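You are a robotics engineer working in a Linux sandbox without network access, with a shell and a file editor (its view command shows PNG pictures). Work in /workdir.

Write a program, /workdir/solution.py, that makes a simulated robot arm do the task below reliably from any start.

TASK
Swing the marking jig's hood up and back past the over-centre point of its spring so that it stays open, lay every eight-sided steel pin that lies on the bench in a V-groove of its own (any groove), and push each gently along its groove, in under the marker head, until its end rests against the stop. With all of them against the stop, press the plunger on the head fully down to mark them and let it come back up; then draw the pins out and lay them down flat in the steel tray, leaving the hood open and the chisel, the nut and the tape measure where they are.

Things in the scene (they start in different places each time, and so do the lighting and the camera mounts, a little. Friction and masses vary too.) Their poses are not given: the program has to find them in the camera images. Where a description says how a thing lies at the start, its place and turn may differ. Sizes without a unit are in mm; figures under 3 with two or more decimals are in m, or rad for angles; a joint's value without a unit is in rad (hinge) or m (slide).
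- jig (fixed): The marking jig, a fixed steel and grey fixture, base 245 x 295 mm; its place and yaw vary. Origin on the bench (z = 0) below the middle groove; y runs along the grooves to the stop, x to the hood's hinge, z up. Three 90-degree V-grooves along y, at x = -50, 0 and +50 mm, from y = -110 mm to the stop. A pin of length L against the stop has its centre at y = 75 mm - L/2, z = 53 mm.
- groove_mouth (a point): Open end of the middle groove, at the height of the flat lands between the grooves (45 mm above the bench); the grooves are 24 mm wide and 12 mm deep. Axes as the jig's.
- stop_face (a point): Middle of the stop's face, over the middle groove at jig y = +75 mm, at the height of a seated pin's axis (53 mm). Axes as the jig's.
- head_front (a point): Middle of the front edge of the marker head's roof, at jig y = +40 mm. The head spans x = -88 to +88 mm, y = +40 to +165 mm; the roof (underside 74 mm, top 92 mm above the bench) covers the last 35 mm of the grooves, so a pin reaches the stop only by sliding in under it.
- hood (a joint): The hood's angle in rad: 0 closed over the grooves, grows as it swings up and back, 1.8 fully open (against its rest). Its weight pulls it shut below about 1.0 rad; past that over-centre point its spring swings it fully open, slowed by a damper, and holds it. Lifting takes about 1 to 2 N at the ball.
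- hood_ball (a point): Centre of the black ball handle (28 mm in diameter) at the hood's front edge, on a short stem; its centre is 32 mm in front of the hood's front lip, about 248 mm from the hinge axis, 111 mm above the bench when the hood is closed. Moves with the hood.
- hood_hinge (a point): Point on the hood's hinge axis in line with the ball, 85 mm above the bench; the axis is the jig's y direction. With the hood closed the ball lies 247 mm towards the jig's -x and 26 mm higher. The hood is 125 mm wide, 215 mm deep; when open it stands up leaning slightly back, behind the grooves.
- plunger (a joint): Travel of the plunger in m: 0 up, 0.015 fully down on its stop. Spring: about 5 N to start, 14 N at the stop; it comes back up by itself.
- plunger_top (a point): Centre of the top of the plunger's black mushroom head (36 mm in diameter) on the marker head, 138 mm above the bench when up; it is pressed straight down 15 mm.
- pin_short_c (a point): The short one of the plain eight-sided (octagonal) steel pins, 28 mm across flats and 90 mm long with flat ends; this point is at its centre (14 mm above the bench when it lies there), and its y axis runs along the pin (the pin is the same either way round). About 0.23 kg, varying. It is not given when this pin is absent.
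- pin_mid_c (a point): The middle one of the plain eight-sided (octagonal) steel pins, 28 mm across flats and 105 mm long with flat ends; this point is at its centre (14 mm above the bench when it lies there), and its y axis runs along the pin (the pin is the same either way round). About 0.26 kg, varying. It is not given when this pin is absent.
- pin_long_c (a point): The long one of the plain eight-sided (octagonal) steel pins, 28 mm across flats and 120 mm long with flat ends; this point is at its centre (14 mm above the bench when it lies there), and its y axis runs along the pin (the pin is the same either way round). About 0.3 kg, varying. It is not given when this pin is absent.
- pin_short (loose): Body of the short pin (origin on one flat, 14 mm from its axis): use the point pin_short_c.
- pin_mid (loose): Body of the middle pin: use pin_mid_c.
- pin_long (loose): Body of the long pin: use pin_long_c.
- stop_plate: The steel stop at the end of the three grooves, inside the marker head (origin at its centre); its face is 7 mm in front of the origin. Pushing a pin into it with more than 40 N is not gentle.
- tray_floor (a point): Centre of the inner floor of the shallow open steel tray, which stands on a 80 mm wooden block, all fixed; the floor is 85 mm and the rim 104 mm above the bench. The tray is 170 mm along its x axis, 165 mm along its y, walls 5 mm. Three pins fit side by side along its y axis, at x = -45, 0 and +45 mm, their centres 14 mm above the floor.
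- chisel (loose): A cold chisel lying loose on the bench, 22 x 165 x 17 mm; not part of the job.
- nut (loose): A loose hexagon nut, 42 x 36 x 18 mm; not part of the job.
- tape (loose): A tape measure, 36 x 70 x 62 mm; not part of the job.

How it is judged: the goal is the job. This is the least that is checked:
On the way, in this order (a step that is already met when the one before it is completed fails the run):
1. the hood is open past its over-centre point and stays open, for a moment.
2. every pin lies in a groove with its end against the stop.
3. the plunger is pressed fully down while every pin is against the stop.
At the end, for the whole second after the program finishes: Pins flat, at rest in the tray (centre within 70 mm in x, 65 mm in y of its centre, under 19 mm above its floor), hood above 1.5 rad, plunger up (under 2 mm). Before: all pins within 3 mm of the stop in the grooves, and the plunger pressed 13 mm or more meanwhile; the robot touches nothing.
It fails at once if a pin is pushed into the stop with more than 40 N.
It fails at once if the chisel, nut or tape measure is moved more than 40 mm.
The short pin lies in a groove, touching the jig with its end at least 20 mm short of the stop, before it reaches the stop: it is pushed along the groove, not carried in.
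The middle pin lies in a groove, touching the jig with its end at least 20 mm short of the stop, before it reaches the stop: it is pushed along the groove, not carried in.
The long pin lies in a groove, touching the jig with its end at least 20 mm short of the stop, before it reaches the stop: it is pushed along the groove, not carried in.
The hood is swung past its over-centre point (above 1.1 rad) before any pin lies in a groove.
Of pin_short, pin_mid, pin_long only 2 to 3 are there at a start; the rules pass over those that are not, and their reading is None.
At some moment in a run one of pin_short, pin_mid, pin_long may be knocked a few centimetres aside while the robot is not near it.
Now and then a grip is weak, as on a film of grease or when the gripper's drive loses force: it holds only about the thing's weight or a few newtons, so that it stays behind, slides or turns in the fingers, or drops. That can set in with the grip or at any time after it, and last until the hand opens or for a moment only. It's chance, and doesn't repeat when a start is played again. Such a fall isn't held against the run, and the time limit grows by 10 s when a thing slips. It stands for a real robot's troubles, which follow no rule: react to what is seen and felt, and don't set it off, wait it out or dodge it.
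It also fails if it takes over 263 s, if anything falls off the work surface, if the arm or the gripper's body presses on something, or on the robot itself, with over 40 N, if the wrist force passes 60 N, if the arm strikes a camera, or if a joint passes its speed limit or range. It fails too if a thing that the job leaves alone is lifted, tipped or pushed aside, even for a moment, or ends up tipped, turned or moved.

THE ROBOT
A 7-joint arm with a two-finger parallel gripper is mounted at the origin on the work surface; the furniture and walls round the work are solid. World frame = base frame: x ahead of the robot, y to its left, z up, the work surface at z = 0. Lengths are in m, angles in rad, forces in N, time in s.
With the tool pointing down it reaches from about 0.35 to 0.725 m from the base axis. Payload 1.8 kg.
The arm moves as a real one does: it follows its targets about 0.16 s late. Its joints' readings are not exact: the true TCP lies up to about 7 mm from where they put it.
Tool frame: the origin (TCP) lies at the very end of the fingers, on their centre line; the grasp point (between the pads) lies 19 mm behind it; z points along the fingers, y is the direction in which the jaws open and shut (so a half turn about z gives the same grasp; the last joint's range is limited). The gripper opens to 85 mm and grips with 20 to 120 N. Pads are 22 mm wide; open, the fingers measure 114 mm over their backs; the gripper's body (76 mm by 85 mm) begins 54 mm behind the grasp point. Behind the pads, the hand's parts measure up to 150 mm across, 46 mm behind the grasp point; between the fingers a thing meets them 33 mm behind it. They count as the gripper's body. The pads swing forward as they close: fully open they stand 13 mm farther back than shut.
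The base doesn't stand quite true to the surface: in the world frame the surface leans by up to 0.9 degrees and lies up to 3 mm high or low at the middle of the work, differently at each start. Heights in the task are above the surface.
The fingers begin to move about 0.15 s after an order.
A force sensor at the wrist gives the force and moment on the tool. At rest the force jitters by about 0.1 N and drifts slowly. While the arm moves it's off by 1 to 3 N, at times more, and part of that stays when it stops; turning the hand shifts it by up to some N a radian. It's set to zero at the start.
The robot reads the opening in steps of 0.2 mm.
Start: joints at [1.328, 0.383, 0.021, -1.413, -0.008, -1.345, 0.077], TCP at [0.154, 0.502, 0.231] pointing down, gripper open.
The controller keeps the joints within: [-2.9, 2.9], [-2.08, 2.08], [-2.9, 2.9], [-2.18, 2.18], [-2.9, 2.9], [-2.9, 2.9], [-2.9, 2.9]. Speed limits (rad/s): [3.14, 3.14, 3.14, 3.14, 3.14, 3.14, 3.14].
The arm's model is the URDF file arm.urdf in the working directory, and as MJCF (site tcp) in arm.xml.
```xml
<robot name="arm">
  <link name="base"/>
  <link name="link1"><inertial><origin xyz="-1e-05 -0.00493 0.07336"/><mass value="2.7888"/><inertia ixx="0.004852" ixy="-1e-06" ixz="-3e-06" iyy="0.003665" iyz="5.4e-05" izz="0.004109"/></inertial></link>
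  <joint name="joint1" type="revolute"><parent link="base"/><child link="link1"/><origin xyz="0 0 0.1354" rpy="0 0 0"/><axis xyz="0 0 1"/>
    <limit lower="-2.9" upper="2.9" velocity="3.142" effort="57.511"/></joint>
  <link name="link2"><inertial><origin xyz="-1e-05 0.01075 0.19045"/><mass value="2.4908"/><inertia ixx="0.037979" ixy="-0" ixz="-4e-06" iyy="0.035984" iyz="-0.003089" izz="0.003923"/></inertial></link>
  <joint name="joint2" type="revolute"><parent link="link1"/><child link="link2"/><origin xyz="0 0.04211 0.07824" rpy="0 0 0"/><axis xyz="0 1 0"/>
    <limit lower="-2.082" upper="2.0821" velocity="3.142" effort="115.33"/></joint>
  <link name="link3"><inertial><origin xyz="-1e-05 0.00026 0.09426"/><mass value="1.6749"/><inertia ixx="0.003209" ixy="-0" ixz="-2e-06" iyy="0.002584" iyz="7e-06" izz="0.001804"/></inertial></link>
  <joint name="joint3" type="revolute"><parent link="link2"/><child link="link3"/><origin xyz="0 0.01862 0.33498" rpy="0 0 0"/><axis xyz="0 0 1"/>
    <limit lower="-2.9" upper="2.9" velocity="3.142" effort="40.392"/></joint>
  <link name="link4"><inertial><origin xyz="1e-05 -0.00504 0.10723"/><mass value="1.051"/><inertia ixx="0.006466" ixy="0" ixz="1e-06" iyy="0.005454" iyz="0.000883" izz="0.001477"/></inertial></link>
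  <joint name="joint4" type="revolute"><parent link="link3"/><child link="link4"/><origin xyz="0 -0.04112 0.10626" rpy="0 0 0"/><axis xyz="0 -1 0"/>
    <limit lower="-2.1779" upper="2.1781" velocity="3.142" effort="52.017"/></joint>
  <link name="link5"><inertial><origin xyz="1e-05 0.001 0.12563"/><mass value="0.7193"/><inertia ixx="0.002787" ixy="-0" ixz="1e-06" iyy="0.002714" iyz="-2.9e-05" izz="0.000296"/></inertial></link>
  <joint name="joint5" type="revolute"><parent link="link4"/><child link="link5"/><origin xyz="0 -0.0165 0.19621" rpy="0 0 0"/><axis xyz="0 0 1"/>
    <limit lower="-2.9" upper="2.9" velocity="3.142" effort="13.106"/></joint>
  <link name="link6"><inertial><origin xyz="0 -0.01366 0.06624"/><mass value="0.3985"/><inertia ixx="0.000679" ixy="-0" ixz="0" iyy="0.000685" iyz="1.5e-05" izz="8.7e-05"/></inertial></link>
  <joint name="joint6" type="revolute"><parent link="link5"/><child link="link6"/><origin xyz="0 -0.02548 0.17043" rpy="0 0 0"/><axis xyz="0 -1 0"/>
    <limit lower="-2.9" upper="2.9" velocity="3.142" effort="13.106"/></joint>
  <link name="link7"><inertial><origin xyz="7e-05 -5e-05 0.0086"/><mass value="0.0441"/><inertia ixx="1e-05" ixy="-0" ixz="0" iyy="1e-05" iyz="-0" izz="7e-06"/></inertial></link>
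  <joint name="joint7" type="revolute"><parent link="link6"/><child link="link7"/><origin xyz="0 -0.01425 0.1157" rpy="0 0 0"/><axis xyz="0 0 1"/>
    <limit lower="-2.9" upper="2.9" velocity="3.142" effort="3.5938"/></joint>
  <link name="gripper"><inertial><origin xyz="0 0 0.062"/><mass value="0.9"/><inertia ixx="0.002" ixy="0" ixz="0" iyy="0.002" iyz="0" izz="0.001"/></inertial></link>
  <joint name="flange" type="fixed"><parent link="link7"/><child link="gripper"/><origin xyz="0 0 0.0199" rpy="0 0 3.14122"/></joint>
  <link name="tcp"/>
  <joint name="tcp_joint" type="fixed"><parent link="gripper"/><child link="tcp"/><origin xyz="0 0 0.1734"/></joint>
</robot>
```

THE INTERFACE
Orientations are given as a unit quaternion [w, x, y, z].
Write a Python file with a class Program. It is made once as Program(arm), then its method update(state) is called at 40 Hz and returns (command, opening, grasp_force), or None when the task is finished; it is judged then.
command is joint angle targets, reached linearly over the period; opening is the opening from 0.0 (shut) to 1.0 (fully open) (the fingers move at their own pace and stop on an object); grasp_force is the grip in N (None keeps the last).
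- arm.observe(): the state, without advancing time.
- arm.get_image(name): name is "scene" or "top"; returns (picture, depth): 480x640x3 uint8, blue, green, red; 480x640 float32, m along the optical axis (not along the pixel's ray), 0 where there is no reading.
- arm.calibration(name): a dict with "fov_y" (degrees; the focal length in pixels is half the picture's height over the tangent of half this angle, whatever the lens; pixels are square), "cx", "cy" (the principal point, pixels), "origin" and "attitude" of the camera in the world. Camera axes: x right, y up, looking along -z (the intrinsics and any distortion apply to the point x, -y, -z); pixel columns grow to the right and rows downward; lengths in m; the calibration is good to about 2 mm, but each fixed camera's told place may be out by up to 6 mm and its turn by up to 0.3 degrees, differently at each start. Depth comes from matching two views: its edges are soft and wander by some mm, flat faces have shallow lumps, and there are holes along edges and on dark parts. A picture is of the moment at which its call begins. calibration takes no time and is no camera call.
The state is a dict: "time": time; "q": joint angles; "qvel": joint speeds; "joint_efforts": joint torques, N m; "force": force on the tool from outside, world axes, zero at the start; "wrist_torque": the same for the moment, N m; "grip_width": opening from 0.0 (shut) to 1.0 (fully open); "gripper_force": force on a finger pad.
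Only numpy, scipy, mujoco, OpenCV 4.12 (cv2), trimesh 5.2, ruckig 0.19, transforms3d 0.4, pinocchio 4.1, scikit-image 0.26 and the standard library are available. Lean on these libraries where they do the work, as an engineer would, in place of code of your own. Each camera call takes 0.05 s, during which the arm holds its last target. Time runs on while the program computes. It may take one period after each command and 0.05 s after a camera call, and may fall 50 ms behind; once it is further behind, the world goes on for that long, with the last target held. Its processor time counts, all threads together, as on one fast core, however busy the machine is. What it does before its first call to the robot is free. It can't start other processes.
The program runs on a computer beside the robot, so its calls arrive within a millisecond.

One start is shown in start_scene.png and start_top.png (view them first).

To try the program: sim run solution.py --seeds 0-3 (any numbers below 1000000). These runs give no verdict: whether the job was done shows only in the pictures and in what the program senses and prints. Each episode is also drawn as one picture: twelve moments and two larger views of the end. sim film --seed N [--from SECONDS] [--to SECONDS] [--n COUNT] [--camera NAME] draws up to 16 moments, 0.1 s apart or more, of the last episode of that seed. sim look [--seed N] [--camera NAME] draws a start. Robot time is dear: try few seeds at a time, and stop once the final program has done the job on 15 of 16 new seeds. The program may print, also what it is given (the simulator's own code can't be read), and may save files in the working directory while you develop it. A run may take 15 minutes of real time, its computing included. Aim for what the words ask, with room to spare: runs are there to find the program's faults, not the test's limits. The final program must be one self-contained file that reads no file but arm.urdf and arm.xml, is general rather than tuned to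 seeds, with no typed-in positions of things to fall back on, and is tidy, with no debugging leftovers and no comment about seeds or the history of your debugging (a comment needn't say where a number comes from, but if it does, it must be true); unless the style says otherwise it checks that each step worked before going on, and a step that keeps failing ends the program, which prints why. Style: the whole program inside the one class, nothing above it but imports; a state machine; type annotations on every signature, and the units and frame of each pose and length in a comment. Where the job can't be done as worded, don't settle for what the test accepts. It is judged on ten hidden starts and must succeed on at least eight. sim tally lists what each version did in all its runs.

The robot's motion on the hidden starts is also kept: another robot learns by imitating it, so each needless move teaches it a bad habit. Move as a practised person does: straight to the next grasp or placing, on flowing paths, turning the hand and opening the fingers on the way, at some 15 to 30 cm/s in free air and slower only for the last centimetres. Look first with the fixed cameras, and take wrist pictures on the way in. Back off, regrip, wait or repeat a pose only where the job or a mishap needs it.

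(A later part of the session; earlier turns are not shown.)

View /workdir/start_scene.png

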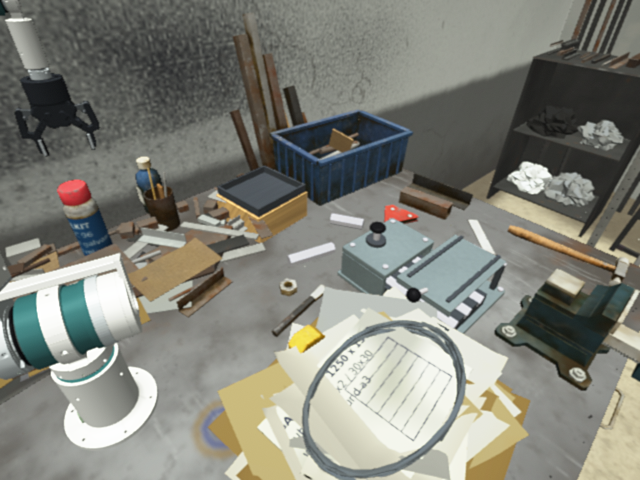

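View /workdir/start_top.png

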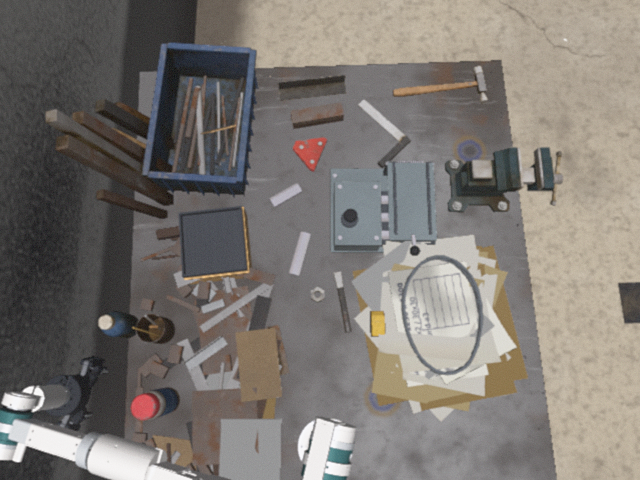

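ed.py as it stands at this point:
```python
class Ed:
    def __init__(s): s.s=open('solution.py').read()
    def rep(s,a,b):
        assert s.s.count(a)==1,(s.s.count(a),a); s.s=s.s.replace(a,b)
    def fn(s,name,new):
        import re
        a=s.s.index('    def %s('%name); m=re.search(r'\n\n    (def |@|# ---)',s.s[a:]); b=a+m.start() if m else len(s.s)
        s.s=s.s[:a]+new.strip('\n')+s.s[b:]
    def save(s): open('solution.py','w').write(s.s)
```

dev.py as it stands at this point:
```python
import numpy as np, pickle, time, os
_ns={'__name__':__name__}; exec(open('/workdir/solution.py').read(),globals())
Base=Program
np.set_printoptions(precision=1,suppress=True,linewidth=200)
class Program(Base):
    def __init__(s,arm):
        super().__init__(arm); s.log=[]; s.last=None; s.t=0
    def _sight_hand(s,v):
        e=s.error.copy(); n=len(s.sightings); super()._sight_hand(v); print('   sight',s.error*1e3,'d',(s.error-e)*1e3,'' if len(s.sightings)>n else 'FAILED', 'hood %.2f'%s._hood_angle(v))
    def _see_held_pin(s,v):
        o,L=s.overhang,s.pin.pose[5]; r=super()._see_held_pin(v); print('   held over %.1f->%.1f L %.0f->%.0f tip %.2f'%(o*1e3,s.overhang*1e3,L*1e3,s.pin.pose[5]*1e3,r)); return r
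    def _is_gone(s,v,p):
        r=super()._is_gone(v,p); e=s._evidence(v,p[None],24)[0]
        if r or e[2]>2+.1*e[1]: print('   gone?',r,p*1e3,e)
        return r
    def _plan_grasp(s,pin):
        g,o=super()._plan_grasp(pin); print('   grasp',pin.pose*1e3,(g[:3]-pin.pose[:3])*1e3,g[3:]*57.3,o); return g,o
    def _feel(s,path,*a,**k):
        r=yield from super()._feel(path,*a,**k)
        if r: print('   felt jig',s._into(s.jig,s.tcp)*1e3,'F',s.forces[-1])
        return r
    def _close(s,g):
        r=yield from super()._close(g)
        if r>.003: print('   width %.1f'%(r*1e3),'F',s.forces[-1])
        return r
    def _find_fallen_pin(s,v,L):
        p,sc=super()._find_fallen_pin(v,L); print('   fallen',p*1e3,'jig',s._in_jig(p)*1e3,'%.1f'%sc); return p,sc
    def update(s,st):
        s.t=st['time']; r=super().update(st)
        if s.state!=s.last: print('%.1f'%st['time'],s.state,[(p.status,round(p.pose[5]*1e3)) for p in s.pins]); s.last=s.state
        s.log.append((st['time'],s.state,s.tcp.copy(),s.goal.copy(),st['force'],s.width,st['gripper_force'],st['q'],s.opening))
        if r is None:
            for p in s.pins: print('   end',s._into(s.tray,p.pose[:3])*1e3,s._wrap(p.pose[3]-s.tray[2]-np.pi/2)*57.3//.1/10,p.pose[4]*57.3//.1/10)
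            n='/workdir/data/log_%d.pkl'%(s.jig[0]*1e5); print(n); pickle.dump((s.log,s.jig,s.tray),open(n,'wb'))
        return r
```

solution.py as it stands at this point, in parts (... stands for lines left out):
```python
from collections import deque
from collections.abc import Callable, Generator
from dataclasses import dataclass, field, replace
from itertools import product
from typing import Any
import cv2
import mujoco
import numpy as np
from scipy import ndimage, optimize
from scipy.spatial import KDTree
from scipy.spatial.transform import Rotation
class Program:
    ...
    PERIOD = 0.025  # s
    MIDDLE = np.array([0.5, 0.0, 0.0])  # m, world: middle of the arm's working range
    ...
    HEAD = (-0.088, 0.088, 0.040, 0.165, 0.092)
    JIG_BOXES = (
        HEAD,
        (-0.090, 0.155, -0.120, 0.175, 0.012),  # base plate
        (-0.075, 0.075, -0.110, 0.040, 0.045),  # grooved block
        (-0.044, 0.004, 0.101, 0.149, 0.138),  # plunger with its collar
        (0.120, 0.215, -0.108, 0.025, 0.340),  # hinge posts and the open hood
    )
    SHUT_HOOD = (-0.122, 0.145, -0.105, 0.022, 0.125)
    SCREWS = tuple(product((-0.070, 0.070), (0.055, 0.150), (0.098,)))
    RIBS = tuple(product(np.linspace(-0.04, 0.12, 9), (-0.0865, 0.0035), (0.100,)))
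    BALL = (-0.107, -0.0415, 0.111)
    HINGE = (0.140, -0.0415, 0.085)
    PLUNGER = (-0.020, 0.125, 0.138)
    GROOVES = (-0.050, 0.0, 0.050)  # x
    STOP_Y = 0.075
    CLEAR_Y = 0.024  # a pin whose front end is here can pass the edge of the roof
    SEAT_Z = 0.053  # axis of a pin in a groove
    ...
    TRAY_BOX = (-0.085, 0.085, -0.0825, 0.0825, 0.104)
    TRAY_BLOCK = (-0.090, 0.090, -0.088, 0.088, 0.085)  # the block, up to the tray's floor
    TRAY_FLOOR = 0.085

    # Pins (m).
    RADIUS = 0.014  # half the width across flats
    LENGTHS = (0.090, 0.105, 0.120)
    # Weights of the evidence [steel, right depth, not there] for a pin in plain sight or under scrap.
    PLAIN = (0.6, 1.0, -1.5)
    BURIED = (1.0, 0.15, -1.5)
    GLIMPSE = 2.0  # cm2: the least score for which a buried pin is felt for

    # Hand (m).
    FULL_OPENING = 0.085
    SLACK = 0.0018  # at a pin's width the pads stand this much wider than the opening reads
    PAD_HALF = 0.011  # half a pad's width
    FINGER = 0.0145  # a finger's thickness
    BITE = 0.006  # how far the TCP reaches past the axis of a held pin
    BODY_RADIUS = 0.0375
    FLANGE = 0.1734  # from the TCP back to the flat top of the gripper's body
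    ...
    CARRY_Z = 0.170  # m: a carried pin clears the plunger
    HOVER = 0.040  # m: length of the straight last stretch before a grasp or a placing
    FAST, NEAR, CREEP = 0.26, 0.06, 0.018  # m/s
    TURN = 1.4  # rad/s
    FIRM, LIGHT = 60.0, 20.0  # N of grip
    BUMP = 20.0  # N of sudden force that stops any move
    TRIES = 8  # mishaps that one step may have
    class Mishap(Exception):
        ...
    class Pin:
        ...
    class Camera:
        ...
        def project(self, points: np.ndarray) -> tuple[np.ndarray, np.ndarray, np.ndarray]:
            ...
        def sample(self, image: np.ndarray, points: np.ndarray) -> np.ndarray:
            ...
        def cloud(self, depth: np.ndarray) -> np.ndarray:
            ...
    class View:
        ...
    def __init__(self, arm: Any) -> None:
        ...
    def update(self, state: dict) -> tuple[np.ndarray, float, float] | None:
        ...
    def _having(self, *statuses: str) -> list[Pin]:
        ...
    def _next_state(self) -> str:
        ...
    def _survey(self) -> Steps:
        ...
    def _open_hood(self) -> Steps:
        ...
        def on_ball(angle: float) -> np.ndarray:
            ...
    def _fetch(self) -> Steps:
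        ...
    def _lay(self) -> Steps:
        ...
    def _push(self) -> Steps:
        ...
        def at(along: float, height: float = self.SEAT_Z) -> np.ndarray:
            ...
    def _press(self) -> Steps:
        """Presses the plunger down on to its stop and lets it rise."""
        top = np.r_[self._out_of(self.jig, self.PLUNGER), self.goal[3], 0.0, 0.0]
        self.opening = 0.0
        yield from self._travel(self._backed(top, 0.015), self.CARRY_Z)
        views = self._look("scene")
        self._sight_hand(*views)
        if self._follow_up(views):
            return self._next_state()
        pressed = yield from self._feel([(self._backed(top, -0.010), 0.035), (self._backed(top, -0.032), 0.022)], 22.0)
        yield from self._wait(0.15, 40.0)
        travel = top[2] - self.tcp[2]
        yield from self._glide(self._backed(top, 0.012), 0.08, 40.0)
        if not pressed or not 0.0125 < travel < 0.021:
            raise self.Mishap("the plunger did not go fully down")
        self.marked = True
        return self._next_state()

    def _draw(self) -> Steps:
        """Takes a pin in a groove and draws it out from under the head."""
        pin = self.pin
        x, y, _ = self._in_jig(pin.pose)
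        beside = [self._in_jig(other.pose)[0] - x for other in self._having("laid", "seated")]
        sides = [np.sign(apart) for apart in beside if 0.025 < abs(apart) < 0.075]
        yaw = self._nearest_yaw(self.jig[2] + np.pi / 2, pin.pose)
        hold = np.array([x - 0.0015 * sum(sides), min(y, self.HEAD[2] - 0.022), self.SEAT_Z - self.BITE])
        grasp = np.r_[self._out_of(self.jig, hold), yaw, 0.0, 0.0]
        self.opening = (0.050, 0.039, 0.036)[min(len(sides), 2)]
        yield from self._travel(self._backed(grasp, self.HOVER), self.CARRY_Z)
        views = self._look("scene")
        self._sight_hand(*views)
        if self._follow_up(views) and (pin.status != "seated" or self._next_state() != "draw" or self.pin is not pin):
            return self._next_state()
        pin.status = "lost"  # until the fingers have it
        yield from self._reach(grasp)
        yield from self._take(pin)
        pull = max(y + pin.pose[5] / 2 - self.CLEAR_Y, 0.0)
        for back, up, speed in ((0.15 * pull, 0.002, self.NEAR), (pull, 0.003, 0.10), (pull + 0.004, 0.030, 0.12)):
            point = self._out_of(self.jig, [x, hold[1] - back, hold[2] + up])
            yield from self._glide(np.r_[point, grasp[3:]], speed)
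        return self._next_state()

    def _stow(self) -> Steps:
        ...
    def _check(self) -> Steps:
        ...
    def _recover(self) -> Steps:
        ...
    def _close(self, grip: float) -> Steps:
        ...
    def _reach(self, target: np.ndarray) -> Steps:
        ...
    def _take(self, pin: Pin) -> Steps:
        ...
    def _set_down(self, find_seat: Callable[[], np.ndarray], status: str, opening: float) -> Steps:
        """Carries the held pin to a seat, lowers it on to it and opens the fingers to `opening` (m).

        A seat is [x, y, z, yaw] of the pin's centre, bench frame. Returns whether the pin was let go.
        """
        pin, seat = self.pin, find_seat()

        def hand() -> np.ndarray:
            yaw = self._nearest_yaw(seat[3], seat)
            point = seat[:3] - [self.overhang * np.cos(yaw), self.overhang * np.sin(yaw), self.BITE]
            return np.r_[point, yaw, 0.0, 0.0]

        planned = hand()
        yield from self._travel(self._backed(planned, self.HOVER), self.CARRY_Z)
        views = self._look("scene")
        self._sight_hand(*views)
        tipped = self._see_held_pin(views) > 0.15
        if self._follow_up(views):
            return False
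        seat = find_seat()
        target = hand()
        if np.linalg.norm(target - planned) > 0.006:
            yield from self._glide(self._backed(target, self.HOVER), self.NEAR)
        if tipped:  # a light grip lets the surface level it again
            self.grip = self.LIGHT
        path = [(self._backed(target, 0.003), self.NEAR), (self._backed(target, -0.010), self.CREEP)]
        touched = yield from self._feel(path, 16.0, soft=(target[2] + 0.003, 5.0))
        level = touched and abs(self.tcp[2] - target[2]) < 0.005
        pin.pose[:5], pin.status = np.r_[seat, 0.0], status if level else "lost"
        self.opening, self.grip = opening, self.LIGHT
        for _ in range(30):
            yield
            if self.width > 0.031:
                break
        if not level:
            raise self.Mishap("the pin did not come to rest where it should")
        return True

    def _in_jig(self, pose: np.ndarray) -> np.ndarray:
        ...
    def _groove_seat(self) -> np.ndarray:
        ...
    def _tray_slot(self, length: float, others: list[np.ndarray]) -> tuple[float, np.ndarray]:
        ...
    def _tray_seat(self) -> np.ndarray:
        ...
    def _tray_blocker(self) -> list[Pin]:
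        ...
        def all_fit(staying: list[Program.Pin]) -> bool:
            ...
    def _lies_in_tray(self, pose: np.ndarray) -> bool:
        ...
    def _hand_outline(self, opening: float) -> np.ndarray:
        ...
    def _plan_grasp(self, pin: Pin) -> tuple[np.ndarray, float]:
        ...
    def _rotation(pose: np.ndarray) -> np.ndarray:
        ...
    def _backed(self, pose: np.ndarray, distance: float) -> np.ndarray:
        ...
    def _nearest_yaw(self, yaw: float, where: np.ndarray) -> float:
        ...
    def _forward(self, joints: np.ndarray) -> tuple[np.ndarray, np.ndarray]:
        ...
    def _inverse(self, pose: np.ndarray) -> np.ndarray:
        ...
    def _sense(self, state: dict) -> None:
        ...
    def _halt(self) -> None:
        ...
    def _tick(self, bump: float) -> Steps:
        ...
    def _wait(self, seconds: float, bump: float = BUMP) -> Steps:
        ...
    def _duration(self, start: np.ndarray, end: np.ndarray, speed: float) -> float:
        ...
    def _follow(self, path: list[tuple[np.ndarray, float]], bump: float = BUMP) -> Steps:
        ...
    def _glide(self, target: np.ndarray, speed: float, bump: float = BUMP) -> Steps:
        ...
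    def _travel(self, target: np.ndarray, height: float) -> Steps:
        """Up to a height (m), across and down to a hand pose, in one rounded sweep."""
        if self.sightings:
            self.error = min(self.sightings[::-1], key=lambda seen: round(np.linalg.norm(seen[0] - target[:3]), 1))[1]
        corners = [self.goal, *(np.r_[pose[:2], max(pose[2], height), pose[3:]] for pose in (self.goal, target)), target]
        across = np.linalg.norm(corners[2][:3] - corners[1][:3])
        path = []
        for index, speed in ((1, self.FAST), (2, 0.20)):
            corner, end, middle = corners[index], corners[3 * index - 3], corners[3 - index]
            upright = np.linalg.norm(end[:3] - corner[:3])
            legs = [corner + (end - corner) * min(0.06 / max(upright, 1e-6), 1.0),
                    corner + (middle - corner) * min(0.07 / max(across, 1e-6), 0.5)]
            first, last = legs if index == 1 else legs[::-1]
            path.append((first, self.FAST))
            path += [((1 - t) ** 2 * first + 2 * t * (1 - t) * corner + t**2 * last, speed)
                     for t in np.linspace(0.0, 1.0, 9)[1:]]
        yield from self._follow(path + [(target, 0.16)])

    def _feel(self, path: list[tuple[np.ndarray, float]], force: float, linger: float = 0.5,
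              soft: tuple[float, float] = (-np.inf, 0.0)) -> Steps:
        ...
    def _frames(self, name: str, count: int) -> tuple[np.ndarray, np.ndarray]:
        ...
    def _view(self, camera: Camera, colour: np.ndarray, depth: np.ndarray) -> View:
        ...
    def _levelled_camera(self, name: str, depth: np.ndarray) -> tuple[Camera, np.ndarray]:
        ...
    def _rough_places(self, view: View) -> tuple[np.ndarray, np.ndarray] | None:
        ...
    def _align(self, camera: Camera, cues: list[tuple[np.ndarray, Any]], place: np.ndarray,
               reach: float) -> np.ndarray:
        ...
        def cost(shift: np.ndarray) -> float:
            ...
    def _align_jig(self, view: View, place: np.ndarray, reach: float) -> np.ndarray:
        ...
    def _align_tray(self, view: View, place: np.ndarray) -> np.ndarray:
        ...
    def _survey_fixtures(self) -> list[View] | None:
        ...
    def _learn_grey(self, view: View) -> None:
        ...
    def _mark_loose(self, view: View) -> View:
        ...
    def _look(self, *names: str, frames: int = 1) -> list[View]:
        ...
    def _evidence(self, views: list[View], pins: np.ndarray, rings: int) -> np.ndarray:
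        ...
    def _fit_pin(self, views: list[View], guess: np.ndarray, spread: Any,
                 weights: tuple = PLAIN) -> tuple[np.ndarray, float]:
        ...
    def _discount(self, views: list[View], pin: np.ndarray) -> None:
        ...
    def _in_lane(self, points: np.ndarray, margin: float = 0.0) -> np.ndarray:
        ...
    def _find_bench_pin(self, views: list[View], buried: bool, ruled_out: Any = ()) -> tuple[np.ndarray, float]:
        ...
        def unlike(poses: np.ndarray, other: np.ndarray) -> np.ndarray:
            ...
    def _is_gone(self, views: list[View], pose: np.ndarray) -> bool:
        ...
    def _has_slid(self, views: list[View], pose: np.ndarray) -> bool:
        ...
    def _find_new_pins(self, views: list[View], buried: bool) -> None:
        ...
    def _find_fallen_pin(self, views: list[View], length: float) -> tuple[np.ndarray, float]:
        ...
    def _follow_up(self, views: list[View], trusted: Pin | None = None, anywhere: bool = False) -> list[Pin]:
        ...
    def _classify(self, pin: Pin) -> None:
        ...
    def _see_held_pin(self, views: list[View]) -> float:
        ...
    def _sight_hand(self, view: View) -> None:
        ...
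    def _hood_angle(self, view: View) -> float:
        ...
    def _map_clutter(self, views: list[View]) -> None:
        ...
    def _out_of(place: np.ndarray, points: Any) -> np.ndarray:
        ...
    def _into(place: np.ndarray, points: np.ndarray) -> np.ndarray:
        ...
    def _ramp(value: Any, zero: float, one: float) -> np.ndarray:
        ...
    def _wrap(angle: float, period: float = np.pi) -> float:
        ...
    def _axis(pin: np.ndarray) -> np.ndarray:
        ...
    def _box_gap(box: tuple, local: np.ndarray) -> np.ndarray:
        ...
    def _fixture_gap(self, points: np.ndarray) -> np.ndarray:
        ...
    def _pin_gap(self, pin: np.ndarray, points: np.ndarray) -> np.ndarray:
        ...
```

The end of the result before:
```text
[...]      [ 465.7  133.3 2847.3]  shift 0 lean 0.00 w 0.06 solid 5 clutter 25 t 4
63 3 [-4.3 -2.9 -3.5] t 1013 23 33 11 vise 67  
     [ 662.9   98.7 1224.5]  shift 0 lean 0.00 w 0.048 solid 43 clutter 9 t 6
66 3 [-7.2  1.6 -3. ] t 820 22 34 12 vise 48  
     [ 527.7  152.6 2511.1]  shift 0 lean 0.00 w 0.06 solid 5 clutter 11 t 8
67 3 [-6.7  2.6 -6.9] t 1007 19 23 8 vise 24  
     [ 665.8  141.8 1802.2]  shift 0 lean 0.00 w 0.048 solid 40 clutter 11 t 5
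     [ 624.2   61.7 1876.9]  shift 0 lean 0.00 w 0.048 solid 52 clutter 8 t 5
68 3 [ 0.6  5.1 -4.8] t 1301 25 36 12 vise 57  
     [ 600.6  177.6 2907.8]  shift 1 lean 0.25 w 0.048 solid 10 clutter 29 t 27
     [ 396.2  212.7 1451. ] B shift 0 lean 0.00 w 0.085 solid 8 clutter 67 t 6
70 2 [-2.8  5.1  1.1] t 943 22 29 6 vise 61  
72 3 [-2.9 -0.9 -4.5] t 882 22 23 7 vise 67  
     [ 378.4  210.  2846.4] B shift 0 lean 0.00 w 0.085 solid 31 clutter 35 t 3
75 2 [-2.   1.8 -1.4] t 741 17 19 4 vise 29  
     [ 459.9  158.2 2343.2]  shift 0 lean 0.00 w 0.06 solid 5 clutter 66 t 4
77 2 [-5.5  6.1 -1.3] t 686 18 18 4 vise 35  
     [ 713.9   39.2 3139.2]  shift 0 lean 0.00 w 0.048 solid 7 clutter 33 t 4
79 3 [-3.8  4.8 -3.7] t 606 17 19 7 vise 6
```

```bash
cd /workdir; python - <<'E'
from ed import Ed
e=Ed()
e.rep('''        if self._follow_up(views) and (pin.status != "seated" or self._next_state() != "draw" or self.pin is not pin):''','''        if self._follow_up(views):''')
e.rep("        corners = [self.goal, *(","        if np.linalg.norm(target[:2] - self.goal[:2]) < 0.012 and abs(target[3] - self.goal[3]) < 0.2:\n            height = 0.0\n        corners = [self.goal, *(")
e.rep("GLIMPSE = 2.0","GLIMPSE = 2.2")
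e.save()
s=open('dev.py').read()
s=s.replace("    def update(","""    def _has_slid(s,v,p):
        r=super()._has_slid(v,p)
        if r: print('   slid',s._in_jig(p)*1e3)
        return r
    def update(""").replace("print('   sight',","(np.linalg.norm(s.error-e)>.0025 or len(s.sightings)==n) and print('   sight',")
s=s.replace("def _feel(s,path,*a,**k):","def _feel(s,path,*a,**k):").replace("print('   felt jig',s._into(s.jig,s.tcp)*1e3","print('   felt',s._into(s.tray if s.state=='stow' else s.jig,s.tcp)*1e3").replace("if r>.003: print","if r>.005 and abs(r-.028)>.0007: print")
s=s.replace("print('%.1f'%st['time'],s.state,[(p.status,round(p.pose[5]*1e3)) for p in s.pins])","print('%.1f'%st['time'],s.state,' '.join(p.status+str(round(p.pose[5]*1e3)) for p in s.pins))")
open('dev.py','w').write(s)
E
time sim run dev.py --seeds 2,3,6,7
```

```text
seed 2: ran (68.31 s, 1.46 s of it while the program computed)
  peaks (forces smoothed over 0.04 s; joint_speed as a share of its limit): {'wrist_N': 19.47, 'joint_speed': 0.6}
  printed:
       sight [-2.6  1.8 -3.6] d [-2.6  1.8 -3.6]  hood 0.08
    0.0 survey loose103 loose92 loose97
    0.7 open hood loose103 loose92 loose97
       sight [ 1.6  6.  -4.3] d [ 4.1  4.1 -0.7]  hood 0.08
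       grasp [ 577.9   57.8   14.  3050.3    0.    91.8] [ 0.  0. -6.] [-5.2  0.   0. ] 0.06
    8.6 fetch loose103 loose92 loose97
       sight [-0.9  6.2 -3.9] d [-2.5  0.2  0.3]  hood 1.83
    12.5 lay loose103 held92 loose97
       held over -0.7->4.7 L 92->96 tip 0.04
       felt [-48.9 -28.5  47.9] F [0.3 1.2 4.3]
    15.9 push loose103 laid96 loose97
    20.8 s, push: the pin did not arrive at the stop
    20.8 recover loose103 lost90 loose97
       fallen [ 516.4 -157.8   52.7 1455.6  -70.4   90. ] jig [-51.   28.3  52.7] 31.3
    22.2 push loose103 laid90 loose97
    26.2 s, push: the pin did not arrive at the stop
    26.2 recover loose103 lost90 loose97
       fallen [ 516.7 -157.2   51.5 1433.2  -65.8   90. ] jig [-50.9  29.   51.5] 28.4
    27.7 push loose103 laid90 loose97
    31.6 s, push: the pin did not arrive at the stop
    31.6 recover loose103 lost90 loose97
       fallen [ 520.  -196.    48.1 1738.2  198.8   90. ] jig [-42.7  -9.1  48.1] 31.0
       grasp [ 520.  -196.    48.1 1738.2  198.8   90. ] [-4.1 24.4 -1.1] [99.6 11.2  1.9] 0.06
    33.0 fetch loose103 loose90 loose97
       width 33.2 F [0.4 0.4 8.7]
    35.6 s, fetch: the fingers did not close on the pin
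    35.6 recover loose103 lost90 loose97
       fallen [ 522.5 -196.4   47.7 1797.3  195.7   90. ] jig [-40.2  -9.2  47.7] 21.9
       grasp [ 522.5 -196.4   47.7 1797.3  195.7   90. ] [-2.9 12.6 -3.6] [103.   10.9   2.5] 0.085
    37.4 fetch loose103 loose90 loose97
       width 34.5 F [-6.2  2.8 20.2]
    40.1 s, fetch: the fingers did not close on the pin
    40.1 recover loose103 lost90 loose97
       fallen [ 522.1 -196.3   48.5 1831.6  221.6   90. ] jig [-40.7  -9.1  48.5] 21.4
       grasp [ 522.1 -196.3   48.5 1831.6  221.6   90. ] [-3.4 12.6 -3.2] [105.   12.3   3.3] 0.085
    41.9 fetch loose103 loose90 loose97
       width 35.1 F [-5.6  2.1 14.5]
    44.5 s, fetch: the fingers did not close on the pin
    44.5 recover loose103 lost90 loose97
       fallen [ 521.5 -195.8   48.9 1980.6  230.    90. ] jig [-41.3  -8.7  48.9] 19.7
       grasp [ 521.5 -195.8   48.9 1980.6  230.    90. ] [-5.2 12.  -3.1] [113.5  12.1   5.3] 0.085
    46.4 fetch loose103 loose90 loose97
       width 38.5 F [0.7 1.5 7.8]
    48.9 s, fetch: the fingers did not close on the pin
    48.9 recover loose103 lost90 loose97
       fallen [ 522.  -192.6   48.  1736.2  238.6   90. ] jig [-41.2  -5.4  48. ] 21.1
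       grasp [ 522.  -192.6   48.  1736.2  238.6   90. ] [-2.2 12.9 -3. ] [99.5 13.5  2.3] 0.085
    50.7 fetch loose103 loose90 loose97
       width 33.4 F [-6.7  2.7 15.9]
    53.5 s, fetch: the fingers did not close on the pin
    53.5 recover loose103 lost90 loose97
       gone? False [ 386.6  213.7   14.  1444.1    0.    96.5] [0.  3.5 3.5]
       fallen [ 519.2 -198.    48.5 1921.6  232.5   90. ] jig [-43.3 -11.2  48.5] 20.2
       grasp [ 519.2 -198.    48.5 1921.6  232.5   90. ] [-4.5 12.3 -3.1] [110.1  12.5   4.6] 0.085
    55.3 fetch loose103 loose90 loose97
       gone? False [ 386.6  213.7   14.  1444.1    0.    96.5] [0.  1.6 3.3]
       width 37.4 F [0.3 0.5 8.7]
    58.0 s, fetch: the fingers did not close on the pin
    58.0 recover loose103 lost90 loose97
       gone? False [ 386.6  213.7   14.  1444.1    0.    96.5] [0.  4.1 2.9]
       fallen [ 522.1 -196.3   47.2 1760.8  230.7   90. ] jig [-40.7  -9.2  47.2] 21.1
       grasp [ 522.1 -196.3   47.2 1760.8  230.7   90. ] [-4.7 24.3 -0.4] [100.9  13.    2.5] 0.07
    59.9 fetch loose103 loose90 loose97
       gone? True [ 386.6  213.7   14.  1444.1    0.    96.5] [0.  1.9 3.5]
       fallen [ 466.6 -161.    38.9 2549.7  -55.    96.5] jig [-100.1   19.1   38.9] 3.9
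       width 33.8 F [-0.8  1.6  8.8]
    62.3 s, fetch: the fingers did not close on the pin
    62.3 recover loose103 lost90 lost97
       fallen [ 522.  -195.5   48.  1795.   223.9   90. ] jig [-40.9  -8.4  48. ] 20.9
       fallen [ 503.4 -314.7   38.8 1508.9  -52.7   96.5] jig [ -44.6 -129.    38.8] 9.1
       grasp [ 522.  -195.5   48.  1795.   223.9   90. ] [-2.9 12.7 -3.2] [102.9  12.5   2.9] 0.085
    64.1 fetch loose103 loose90 loose110
       width 34.7 F [-5.2  2.7 16.5]
    67.0 s, fetch: the fingers did not close on the pin
    Giving up: 'fetch' keeps failing (the fingers did not close on the pin).
       end [-152.6  178.2   14. ] 37.4 0.0
       end [-63.9 513.8  48. ] 20.6 12.8
       end [166.2 100.9  14. ] 9.8 0.0
    /workdir/data/log_56358.pkl
seed 3: ran (74.28 s, 1.13 s of it while the program computed)
  peaks (forces smoothed over 0.04 s; joint_speed as a share of its limit): {'wrist_N': 22.98, 'joint_speed': 0.41}
  printed:
       sight [-6.   0.5 -2.9] d [-6.   0.5 -2.9]  hood 0.08
    0.0 survey loose118 loose100 loose90
    0.5 open hood loose118 loose100 loose90
       sight [ 0.5  3.7 -1.1] d [6.5 3.2 1.8]  hood 0.08
       grasp [592.6  30.7  14.  -12.3   0.   90.2] [-0.  -0.8 -3.1] [ -0.7 -14.3   0.2] 0.06
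    8.4 fetch loose118 loose100 loose90
       sight [-3.2  2.7 -5.3] d [-3.7 -0.9 -4.2]  hood 1.83
    12.3 lay loose118 loose100 held90
       held over -0.2->-0.5 L 90->91 tip 0.01
       felt [-50.2 -21.7  54.2] F [-6.4  1.7 17.8]
    15.4 s, lay: the pin did not come to rest where it should
    15.4 recover loose118 loose100 lost91
       fallen [ 503.9 -221.5   53.6 1582.2    5.6   90.9] jig [-51.3 -20.5  53.6] 32.3
    16.9 push loose118 loose100 laid91
    22.3 s, push: the pin did not arrive at the stop
    22.3 recover loose118 loose100 lost90
       fallen [ 503.1 -171.    53.2 1645.6  -28.1   90. ] jig [-50.6  30.   53.2] 27.6
    23.7 push loose118 loose100 laid90
    27.6 s, push: the pin did not arrive at the stop
    27.6 recover loose118 loose100 lost90
       fallen [ 515.  -205.6   47.5 1984.2  214.1   90. ] jig [-39.7  -4.9  47.5] 28.4
       grasp [ 515.  -205.6   47.5 1984.2  214.1   90. ] [-9.9 22.6 -0.8] [-66.3  11.2   4.9] 0.038
    29.1 fetch loose118 loose100 loose90
       felt [-50.3  14.9  55.7] F [-2.4 -1.8 11.3]
    31.1 s, fetch: the fingers came down on something
    31.1 recover loose118 loose100 lost90
       gone? True [ 656.   101.3   14.  2544.3    0.   118.1] [ 0.2  0.3 68.7]
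       fallen [ 636.   160.1   12.8 2678.1   -5.2  118.1] jig [ 91.8 357.1  12.8] 68.9
       fallen [ 503.8 -170.    52.7 1564.3  -14.6   90. ] jig [-49.9  31.   52.7] 16.9
    32.6 push loose118 loose100 laid90
    36.8 s, push: the pin did not arrive at the stop
    36.8 recover loose118 loose100 lost90
       fallen [ 503.6 -170.2   53.1 1558.5  -50.7   90. ] jig [-50.1  30.8  53.1] 27.5
    38.2 push loose118 loose100 laid90
    42.1 s, push: the pin did not arrive at the stop
    42.1 recover loose118 loose100 lost90
       fallen [ 514.2 -205.9   47.2 2034.6  213.3   90. ] jig [-40.5  -5.2  47.2] 26.9
       grasp [ 514.2 -205.9   47.2 2034.6  213.3   90. ] [-5.8 11.6 -3.3] [-63.4  10.9   5.5] 0.085
    43.5 fetch loose118 loose100 loose90
       width 36.8 F [-3.  -0.5 17.2]
    46.4 s, fetch: the fingers did not close on the pin
    46.4 recover loose118 loose100 lost90
       fallen [ 513.9 -204.2   47.1 2048.1  197.2   90. ] jig [-40.8  -3.5  47.1] 16.9
       grasp [ 513.9 -204.2   47.1 2048.1  197.2   90. ] [-5.9 11.5 -3.5] [-62.7  10.    5.2] 0.085
    48.3 fetch loose118 loose100 loose90
       width 37.9 F [-4.7  0.5 17.7]
    50.8 s, fetch: the fingers did not close on the pin
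    50.8 recover loose118 loose100 lost90
       fallen [ 514.1 -204.2   47.5 1969.1  222.3   90. ] jig [-40.6  -3.5  47.5] 17.1
       grasp [ 514.1 -204.2   47.5 1969.1  222.3   90. ] [-5.1 12.  -3.2] [-67.2  11.7   4.9] 0.085
    52.6 fetch loose118 loose100 loose90
       width 35.1 F [-4.8 -0.3 16.2]
    55.3 s, fetch: the fingers did not close on the pin
    55.3 recover loose118 loose100 lost90
       fallen [ 514.  -205.9   47.4 2035.4  199.    90. ] jig [-40.7  -5.2  47.4] 17.2
       grasp [ 514.  -205.9   47.4 2035.4  199.    90. ] [-5.8 11.6 -3.5] [-63.4  10.2   5.1] 0.085
    57.2 fetch loose118 loose100 loose90
       width 37.0 F [-2.9  1.  16.6]
    59.9 s, fetch: the fingers did not close on the pin
    59.9 recover loose118 loose100 lost90
       fallen [ 515.3 -205.8   46.7 2149.2  190.5   90. ] jig [-39.4  -5.1  46.7] 16.8
       grasp [ 515.3 -205.8   46.7 2149.2  190.5   90. ] [-7.1 10.8 -3.6] [-56.9   9.1   6. ] 0.07
    61.7 fetch loose118 loose100 loose90
       width 39.6 F [-2.2  0.3 19. ]
    64.2 s, fetch: the fingers did not close on the pin
    64.2 recover loose118 loose100 lost90
       fallen [ 514.3 -204.1   46.5 2009.8  209.4   90. ] jig [-40.4  -3.4  46.5] 16.3
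       grasp [ 514.3 -204.1   46.5 2009.8  209.4   90. ] [-5.5 11.8 -3.4] [-64.9  10.9   5.1] 0.085
    66.0 fetch loose118 loose100 loose90
       width 36.4 F [-6.1  0.5 23.9]
    68.6 s, fetch: the fingers did not close on the pin
    68.6 recover loose118 loose100 lost90
       fallen [ 514.  -204.6   47.3 1993.   200.1   90. ] jig [-40.7  -3.9  47.3] 17.6
       grasp [ 514.  -204.6   47.3 1993.   200.1   90. ] [-5.3 11.8 -3.5] [-65.8  10.5   4.7] 0.085
    70.4 fetch loose118 loose100 loose90
       width 35.8 F [-5.1 -0.2 22.4]
    73.0 s, fetch: the fingers did not close on the pin
    Giving up: 'fetch' keeps failing (the fingers did not close on the pin).
       end [-229.5   21.1   12.8] 69.2 -0.3
       end [-271.8   11.7   14. ] 74.5 0.0
       end [-144.7  396.2   47.3] 29.9 11.4
    /workdir/data/log_55455.pkl
seed 6: ran (74.53 s, 0.88 s of it while the program computed)
  peaks (forces smoothed over 0.04 s; joint_speed as a share of its limit): {'wrist_N': 18.16, 'joint_speed': 0.27}
  printed:
       sight [-5.9  2.3 -6. ] d [-5.9  2.3 -6. ]  hood 0.08
    0.0 survey loose91 loose105 loose118
    0.8 open hood loose91 loose105 loose118
       sight [ 1.1  6.1 -3.7] d [7.  3.8 2.4]  hood 0.07
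       grasp [ 635.    28.9   14.  3060.7    0.   105.1] [-0.1 -0.8 -3.1] [ -4.6 -14.3   1.2] 0.06
    8.7 fetch loose91 loose105 loose118
       sight [-2.8  7.5 -5.1] d [-4.   1.3 -1.4]  hood 1.83
    12.4 lay loose91 held105 loose118
       held over -0.3->-0.7 L 105->102 tip 0.02
       felt [-51.1 -28.7  52.6] F [-7.1 -1.7 16.1]
    15.7 s, lay: the pin did not come to rest where it should
    15.7 recover loose91 lost102 loose118
       fallen [ 527.  -218.5   54.2 1548.7    6.1  102.1] jig [-50.5 -29.7  54.2] 38.7
    17.1 push loose91 laid102 loose118
       gone? True [ 536.6   73.5   14.  1375.4    0.    90.9] [35.2 25.9 13.8]
       fallen [ 542.7   86.5    4.1 1461.7  389.1   90.9] jig [-45.3 275.6   4.1] 14.9
       felt [-52.8 -41.2  55.9] F [  1.5 -14.4   0.7]
       grasp [ 540.4   93.3   14.  1398.4    0.    90.3] [ 0.  0. -6.] [-99.9   0.    0. ] 0.06
    22.5 fetch loose90 seated105 loose118
       gone? True [ 540.4   93.3   14.  1398.4    0.    90.3] [11.7  9.3 10.7]
       fallen [ 549.8  132.5   12.9 1305.9  -18.2   90.3] jig [-39.7 321.8  12.9] 21.2
       grasp [ 549.8  132.5   12.9 1305.9  -18.2   90.3] [-0.  -0.1 -6. ] [-105.2   -1.     0.3] 0.06
    27.6 lay held90 seated105 loose118
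       held over -0.1->-1.2 L 90->92 tip 0.08
       felt [ 48.4 -23.4  47.9] F [-4.3 -3.6  4.2]
    31.3 push laid92 seated105 loose118
    35.8 s, push: the pin did not arrive at the stop
    35.8 recover lost90 seated105 loose118
       fallen [ 628.5 -161.7   52.  1525.1  -14.5   90. ] jig [49.  30.5 52. ] 27.1
    37.3 push laid90 seated105 loose118
    41.2 s, push: the pin did not arrive at the stop
    41.2 recover lost90 seated105 loose118
       fallen [ 628.2 -161.8   52.3 1524.1  -21.    90. ] jig [48.7 30.5 52.3] 27.5
    42.6 push laid90 seated105 loose118
    46.5 s, push: the pin did not arrive at the stop
    46.5 recover lost90 seated105 loose118
       fallen [ 628.6 -160.8   53.3 1511.2   31.6   90. ] jig [49.  31.5 53.3] 27.0
    48.0 push laid90 seated105 loose118
    51.9 s, push: the pin did not arrive at the stop
    51.9 recover lost90 seated105 loose118
       fallen [ 628.2 -161.7   53.1 1561.    45.1   90. ] jig [48.7 30.5 53.1] 26.1
    53.3 push laid90 seated105 loose118
    57.2 s, push: the pin did not arrive at the stop
    57.2 recover lost90 seated105 loose118
       fallen [ 628.2 -161.7   52.3 1516.4  -11.3   90. ] jig [48.7 30.5 52.3] 26.9
    58.6 push laid90 seated105 loose118
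    62.5 s, push: the pin did not arrive at the stop
    62.5 recover lost90 seated105 loose118
       fallen [ 628.9 -160.6   53.1 1492.5   27.    90. ] jig [49.3 31.7 53.1] 27.5
    64.0 push laid90 seated105 loose118
    67.9 s, push: the pin did not arrive at the stop
    67.9 recover lost90 seated105 loose118
       fallen [ 627.9 -162.8   52.9 1543.8   12.1   90. ] jig [48.4 29.4 52.9] 28.1
    69.3 push laid90 seated105 loose118
    73.2 s, push: the pin did not arrive at the stop
    Giving up: 'push' keeps failing (the pin did not arrive at the stop).
       end [-104.5  475.6   53. ] 0.4 0.0
       end [ -4.5 483.4  53. ] 0.4 0.0
       end [172.5 108.1  14. ] 1.8 0.0
    /workdir/data/log_57849.pkl
seed 7: ran (86.24 s, 0.87 s of it while the program computed)
  peaks (forces smoothed over 0.04 s; joint_speed as a share of its limit): {'wrist_N': 10.36, 'joint_speed': 0.37}
  printed:
       sight [-2.   4.3 -4.7] d [-2.   4.3 -4.7]  hood 0.08
    0.0 survey loose119 loose104 loose91
    0.7 open hood loose119 loose104 loose91
       sight [ 0.6  4.3 -3.9] d [ 2.6 -0.   0.8]  hood 0.08
       grasp [ 458.1  107.2   14.  2239.6    0.   119.1] [ 0.  0. -6.] [-51.7   0.    0. ] 0.06
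    8.4 fetch loose119 loose104 loose91
    12.6 lay held119 loose104 loose91
       held over -0.6->1.4 L 119->118 tip 0.03
       felt [-50.2 -34.4  47.6] F [-2.9 -1.4  3.4]
    16.0 push laid118 loose104 loose91
       felt [-52.7 -56.1  55.7] F [ -1.6 -11.7  -0.4]
       grasp [622.6 140.6  14.  545.7   0.  103.8] [ 0.  0. -6.] [31.3  0.   0. ] 0.06
    20.6 fetch seated120 loose104 loose91
    24.9 lay seated120 held104 loose91
       held over 0.0->1.2 L 104->106 tip 0.02
       felt [ 50.4 -30.6  47.2] F [-0.1  1.4  4.5]
    28.6 push seated120 laid106 loose91
       felt [ 46.9 -41.5  55.5] F [-0.3 -9.4 -0.9]
       grasp [ 356.   215.7   14.  2802.4    0.    90.7] [-11.3   4.   -6. ] [160.6   0.    0. ] 0.085
    33.4 fetch seated120 seated105 loose91
       slid [-50.  15.  53.]
       fallen [ 529.5 -184.3   48.4 1549.6  134.7  120. ] jig [-50.7 -23.6  48.4] 27.4
    38.3 lay loose120 seated105 held91
       held over -11.4->-15.0 L 91->93 tip 0.05
       felt [-0.8 -7.8 48.3] F [-2.4  1.3  5.8]
    42.3 push loose120 seated105 laid93
    47.1 s, push: the pin did not arrive at the stop
    47.1 recover loose120 seated105 lost90
       fallen [ 583.4 -135.    52.5 1541.   -40.9   90. ] jig [-1.1 30.  52.5] 33.0
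    48.5 push loose120 seated105 laid90
    52.6 s, push: the pin did not arrive at the stop
    52.6 recover loose120 seated105 lost90
       fallen [ 583.4 -135.8   52.2 1530.6  -58.    90. ] jig [-1.  29.3 52.2] 32.2
    54.0 push loose120 seated105 laid90
    58.0 s, push: the pin did not arrive at the stop
    58.0 recover loose120 seated105 lost90
       fallen [ 584.4 -135.2   53.8 1463.7    9.5   90. ] jig [-0.  29.9 53.8] 34.0
    59.5 push loose120 seated105 laid90
    63.4 s, push: the pin did not arrive at the stop
    63.4 recover loose120 seated105 lost90
       fallen [ 584.5 -134.6   52.7 1487.6  -58.7   90. ] jig [-0.1 30.6 52.7] 31.1
    64.8 push loose120 seated105 laid90
    68.8 s, push: the pin did not arrive at the stop
    68.8 recover loose120 seated105 lost90
       fallen [ 584.4 -134.7   52.9 1484.8  -44.6   90. ] jig [-0.2 30.4 52.9] 33.2
    70.2 push loose120 seated105 laid90
    74.1 s, push: the pin did not arrive at the stop
    74.1 recover loose120 seated105 lost90
       fallen [ 584.  -136.    53.1 1507.   -35.8   90. ] jig [-0.4 29.1 53.1] 32.6
    75.5 push loose120 seated105 laid90
    79.6 s, push: the pin did not arrive at the stop
    79.6 recover loose120 seated105 lost90
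       fallen [ 583.8 -135.3   52.  1549.8  -56.8   90. ] jig [-0.7 29.8 52. ] 31.6
    81.0 push loose120 seated105 laid90
    84.9 s, push: the pin did not arrive at the stop
    Giving up: 'push' keeps failing (the pin did not arrive at the stop).
       end [  -3.6 -532.2   48.4] -6.9 7.7
       end [ 103.8 -505.1   53. ] -10.4 0.0
       end [  55.9 -488.9   53. ] -10.4 0.0
    /workdir/data/log_58200.pkl
seed 2 drawn, picture: /workdir/pics/film_87_2.png
seed 3 drawn, picture: /workdir/pics/film_87_3.png
seed 6 drawn, picture: /workdir/pics/film_87_6.png
seed 7 drawn, picture: /workdir/pics/film_87_7.png
4 run

real	6m27.463s
user	0m0.063s
sys	0m0.018s
```

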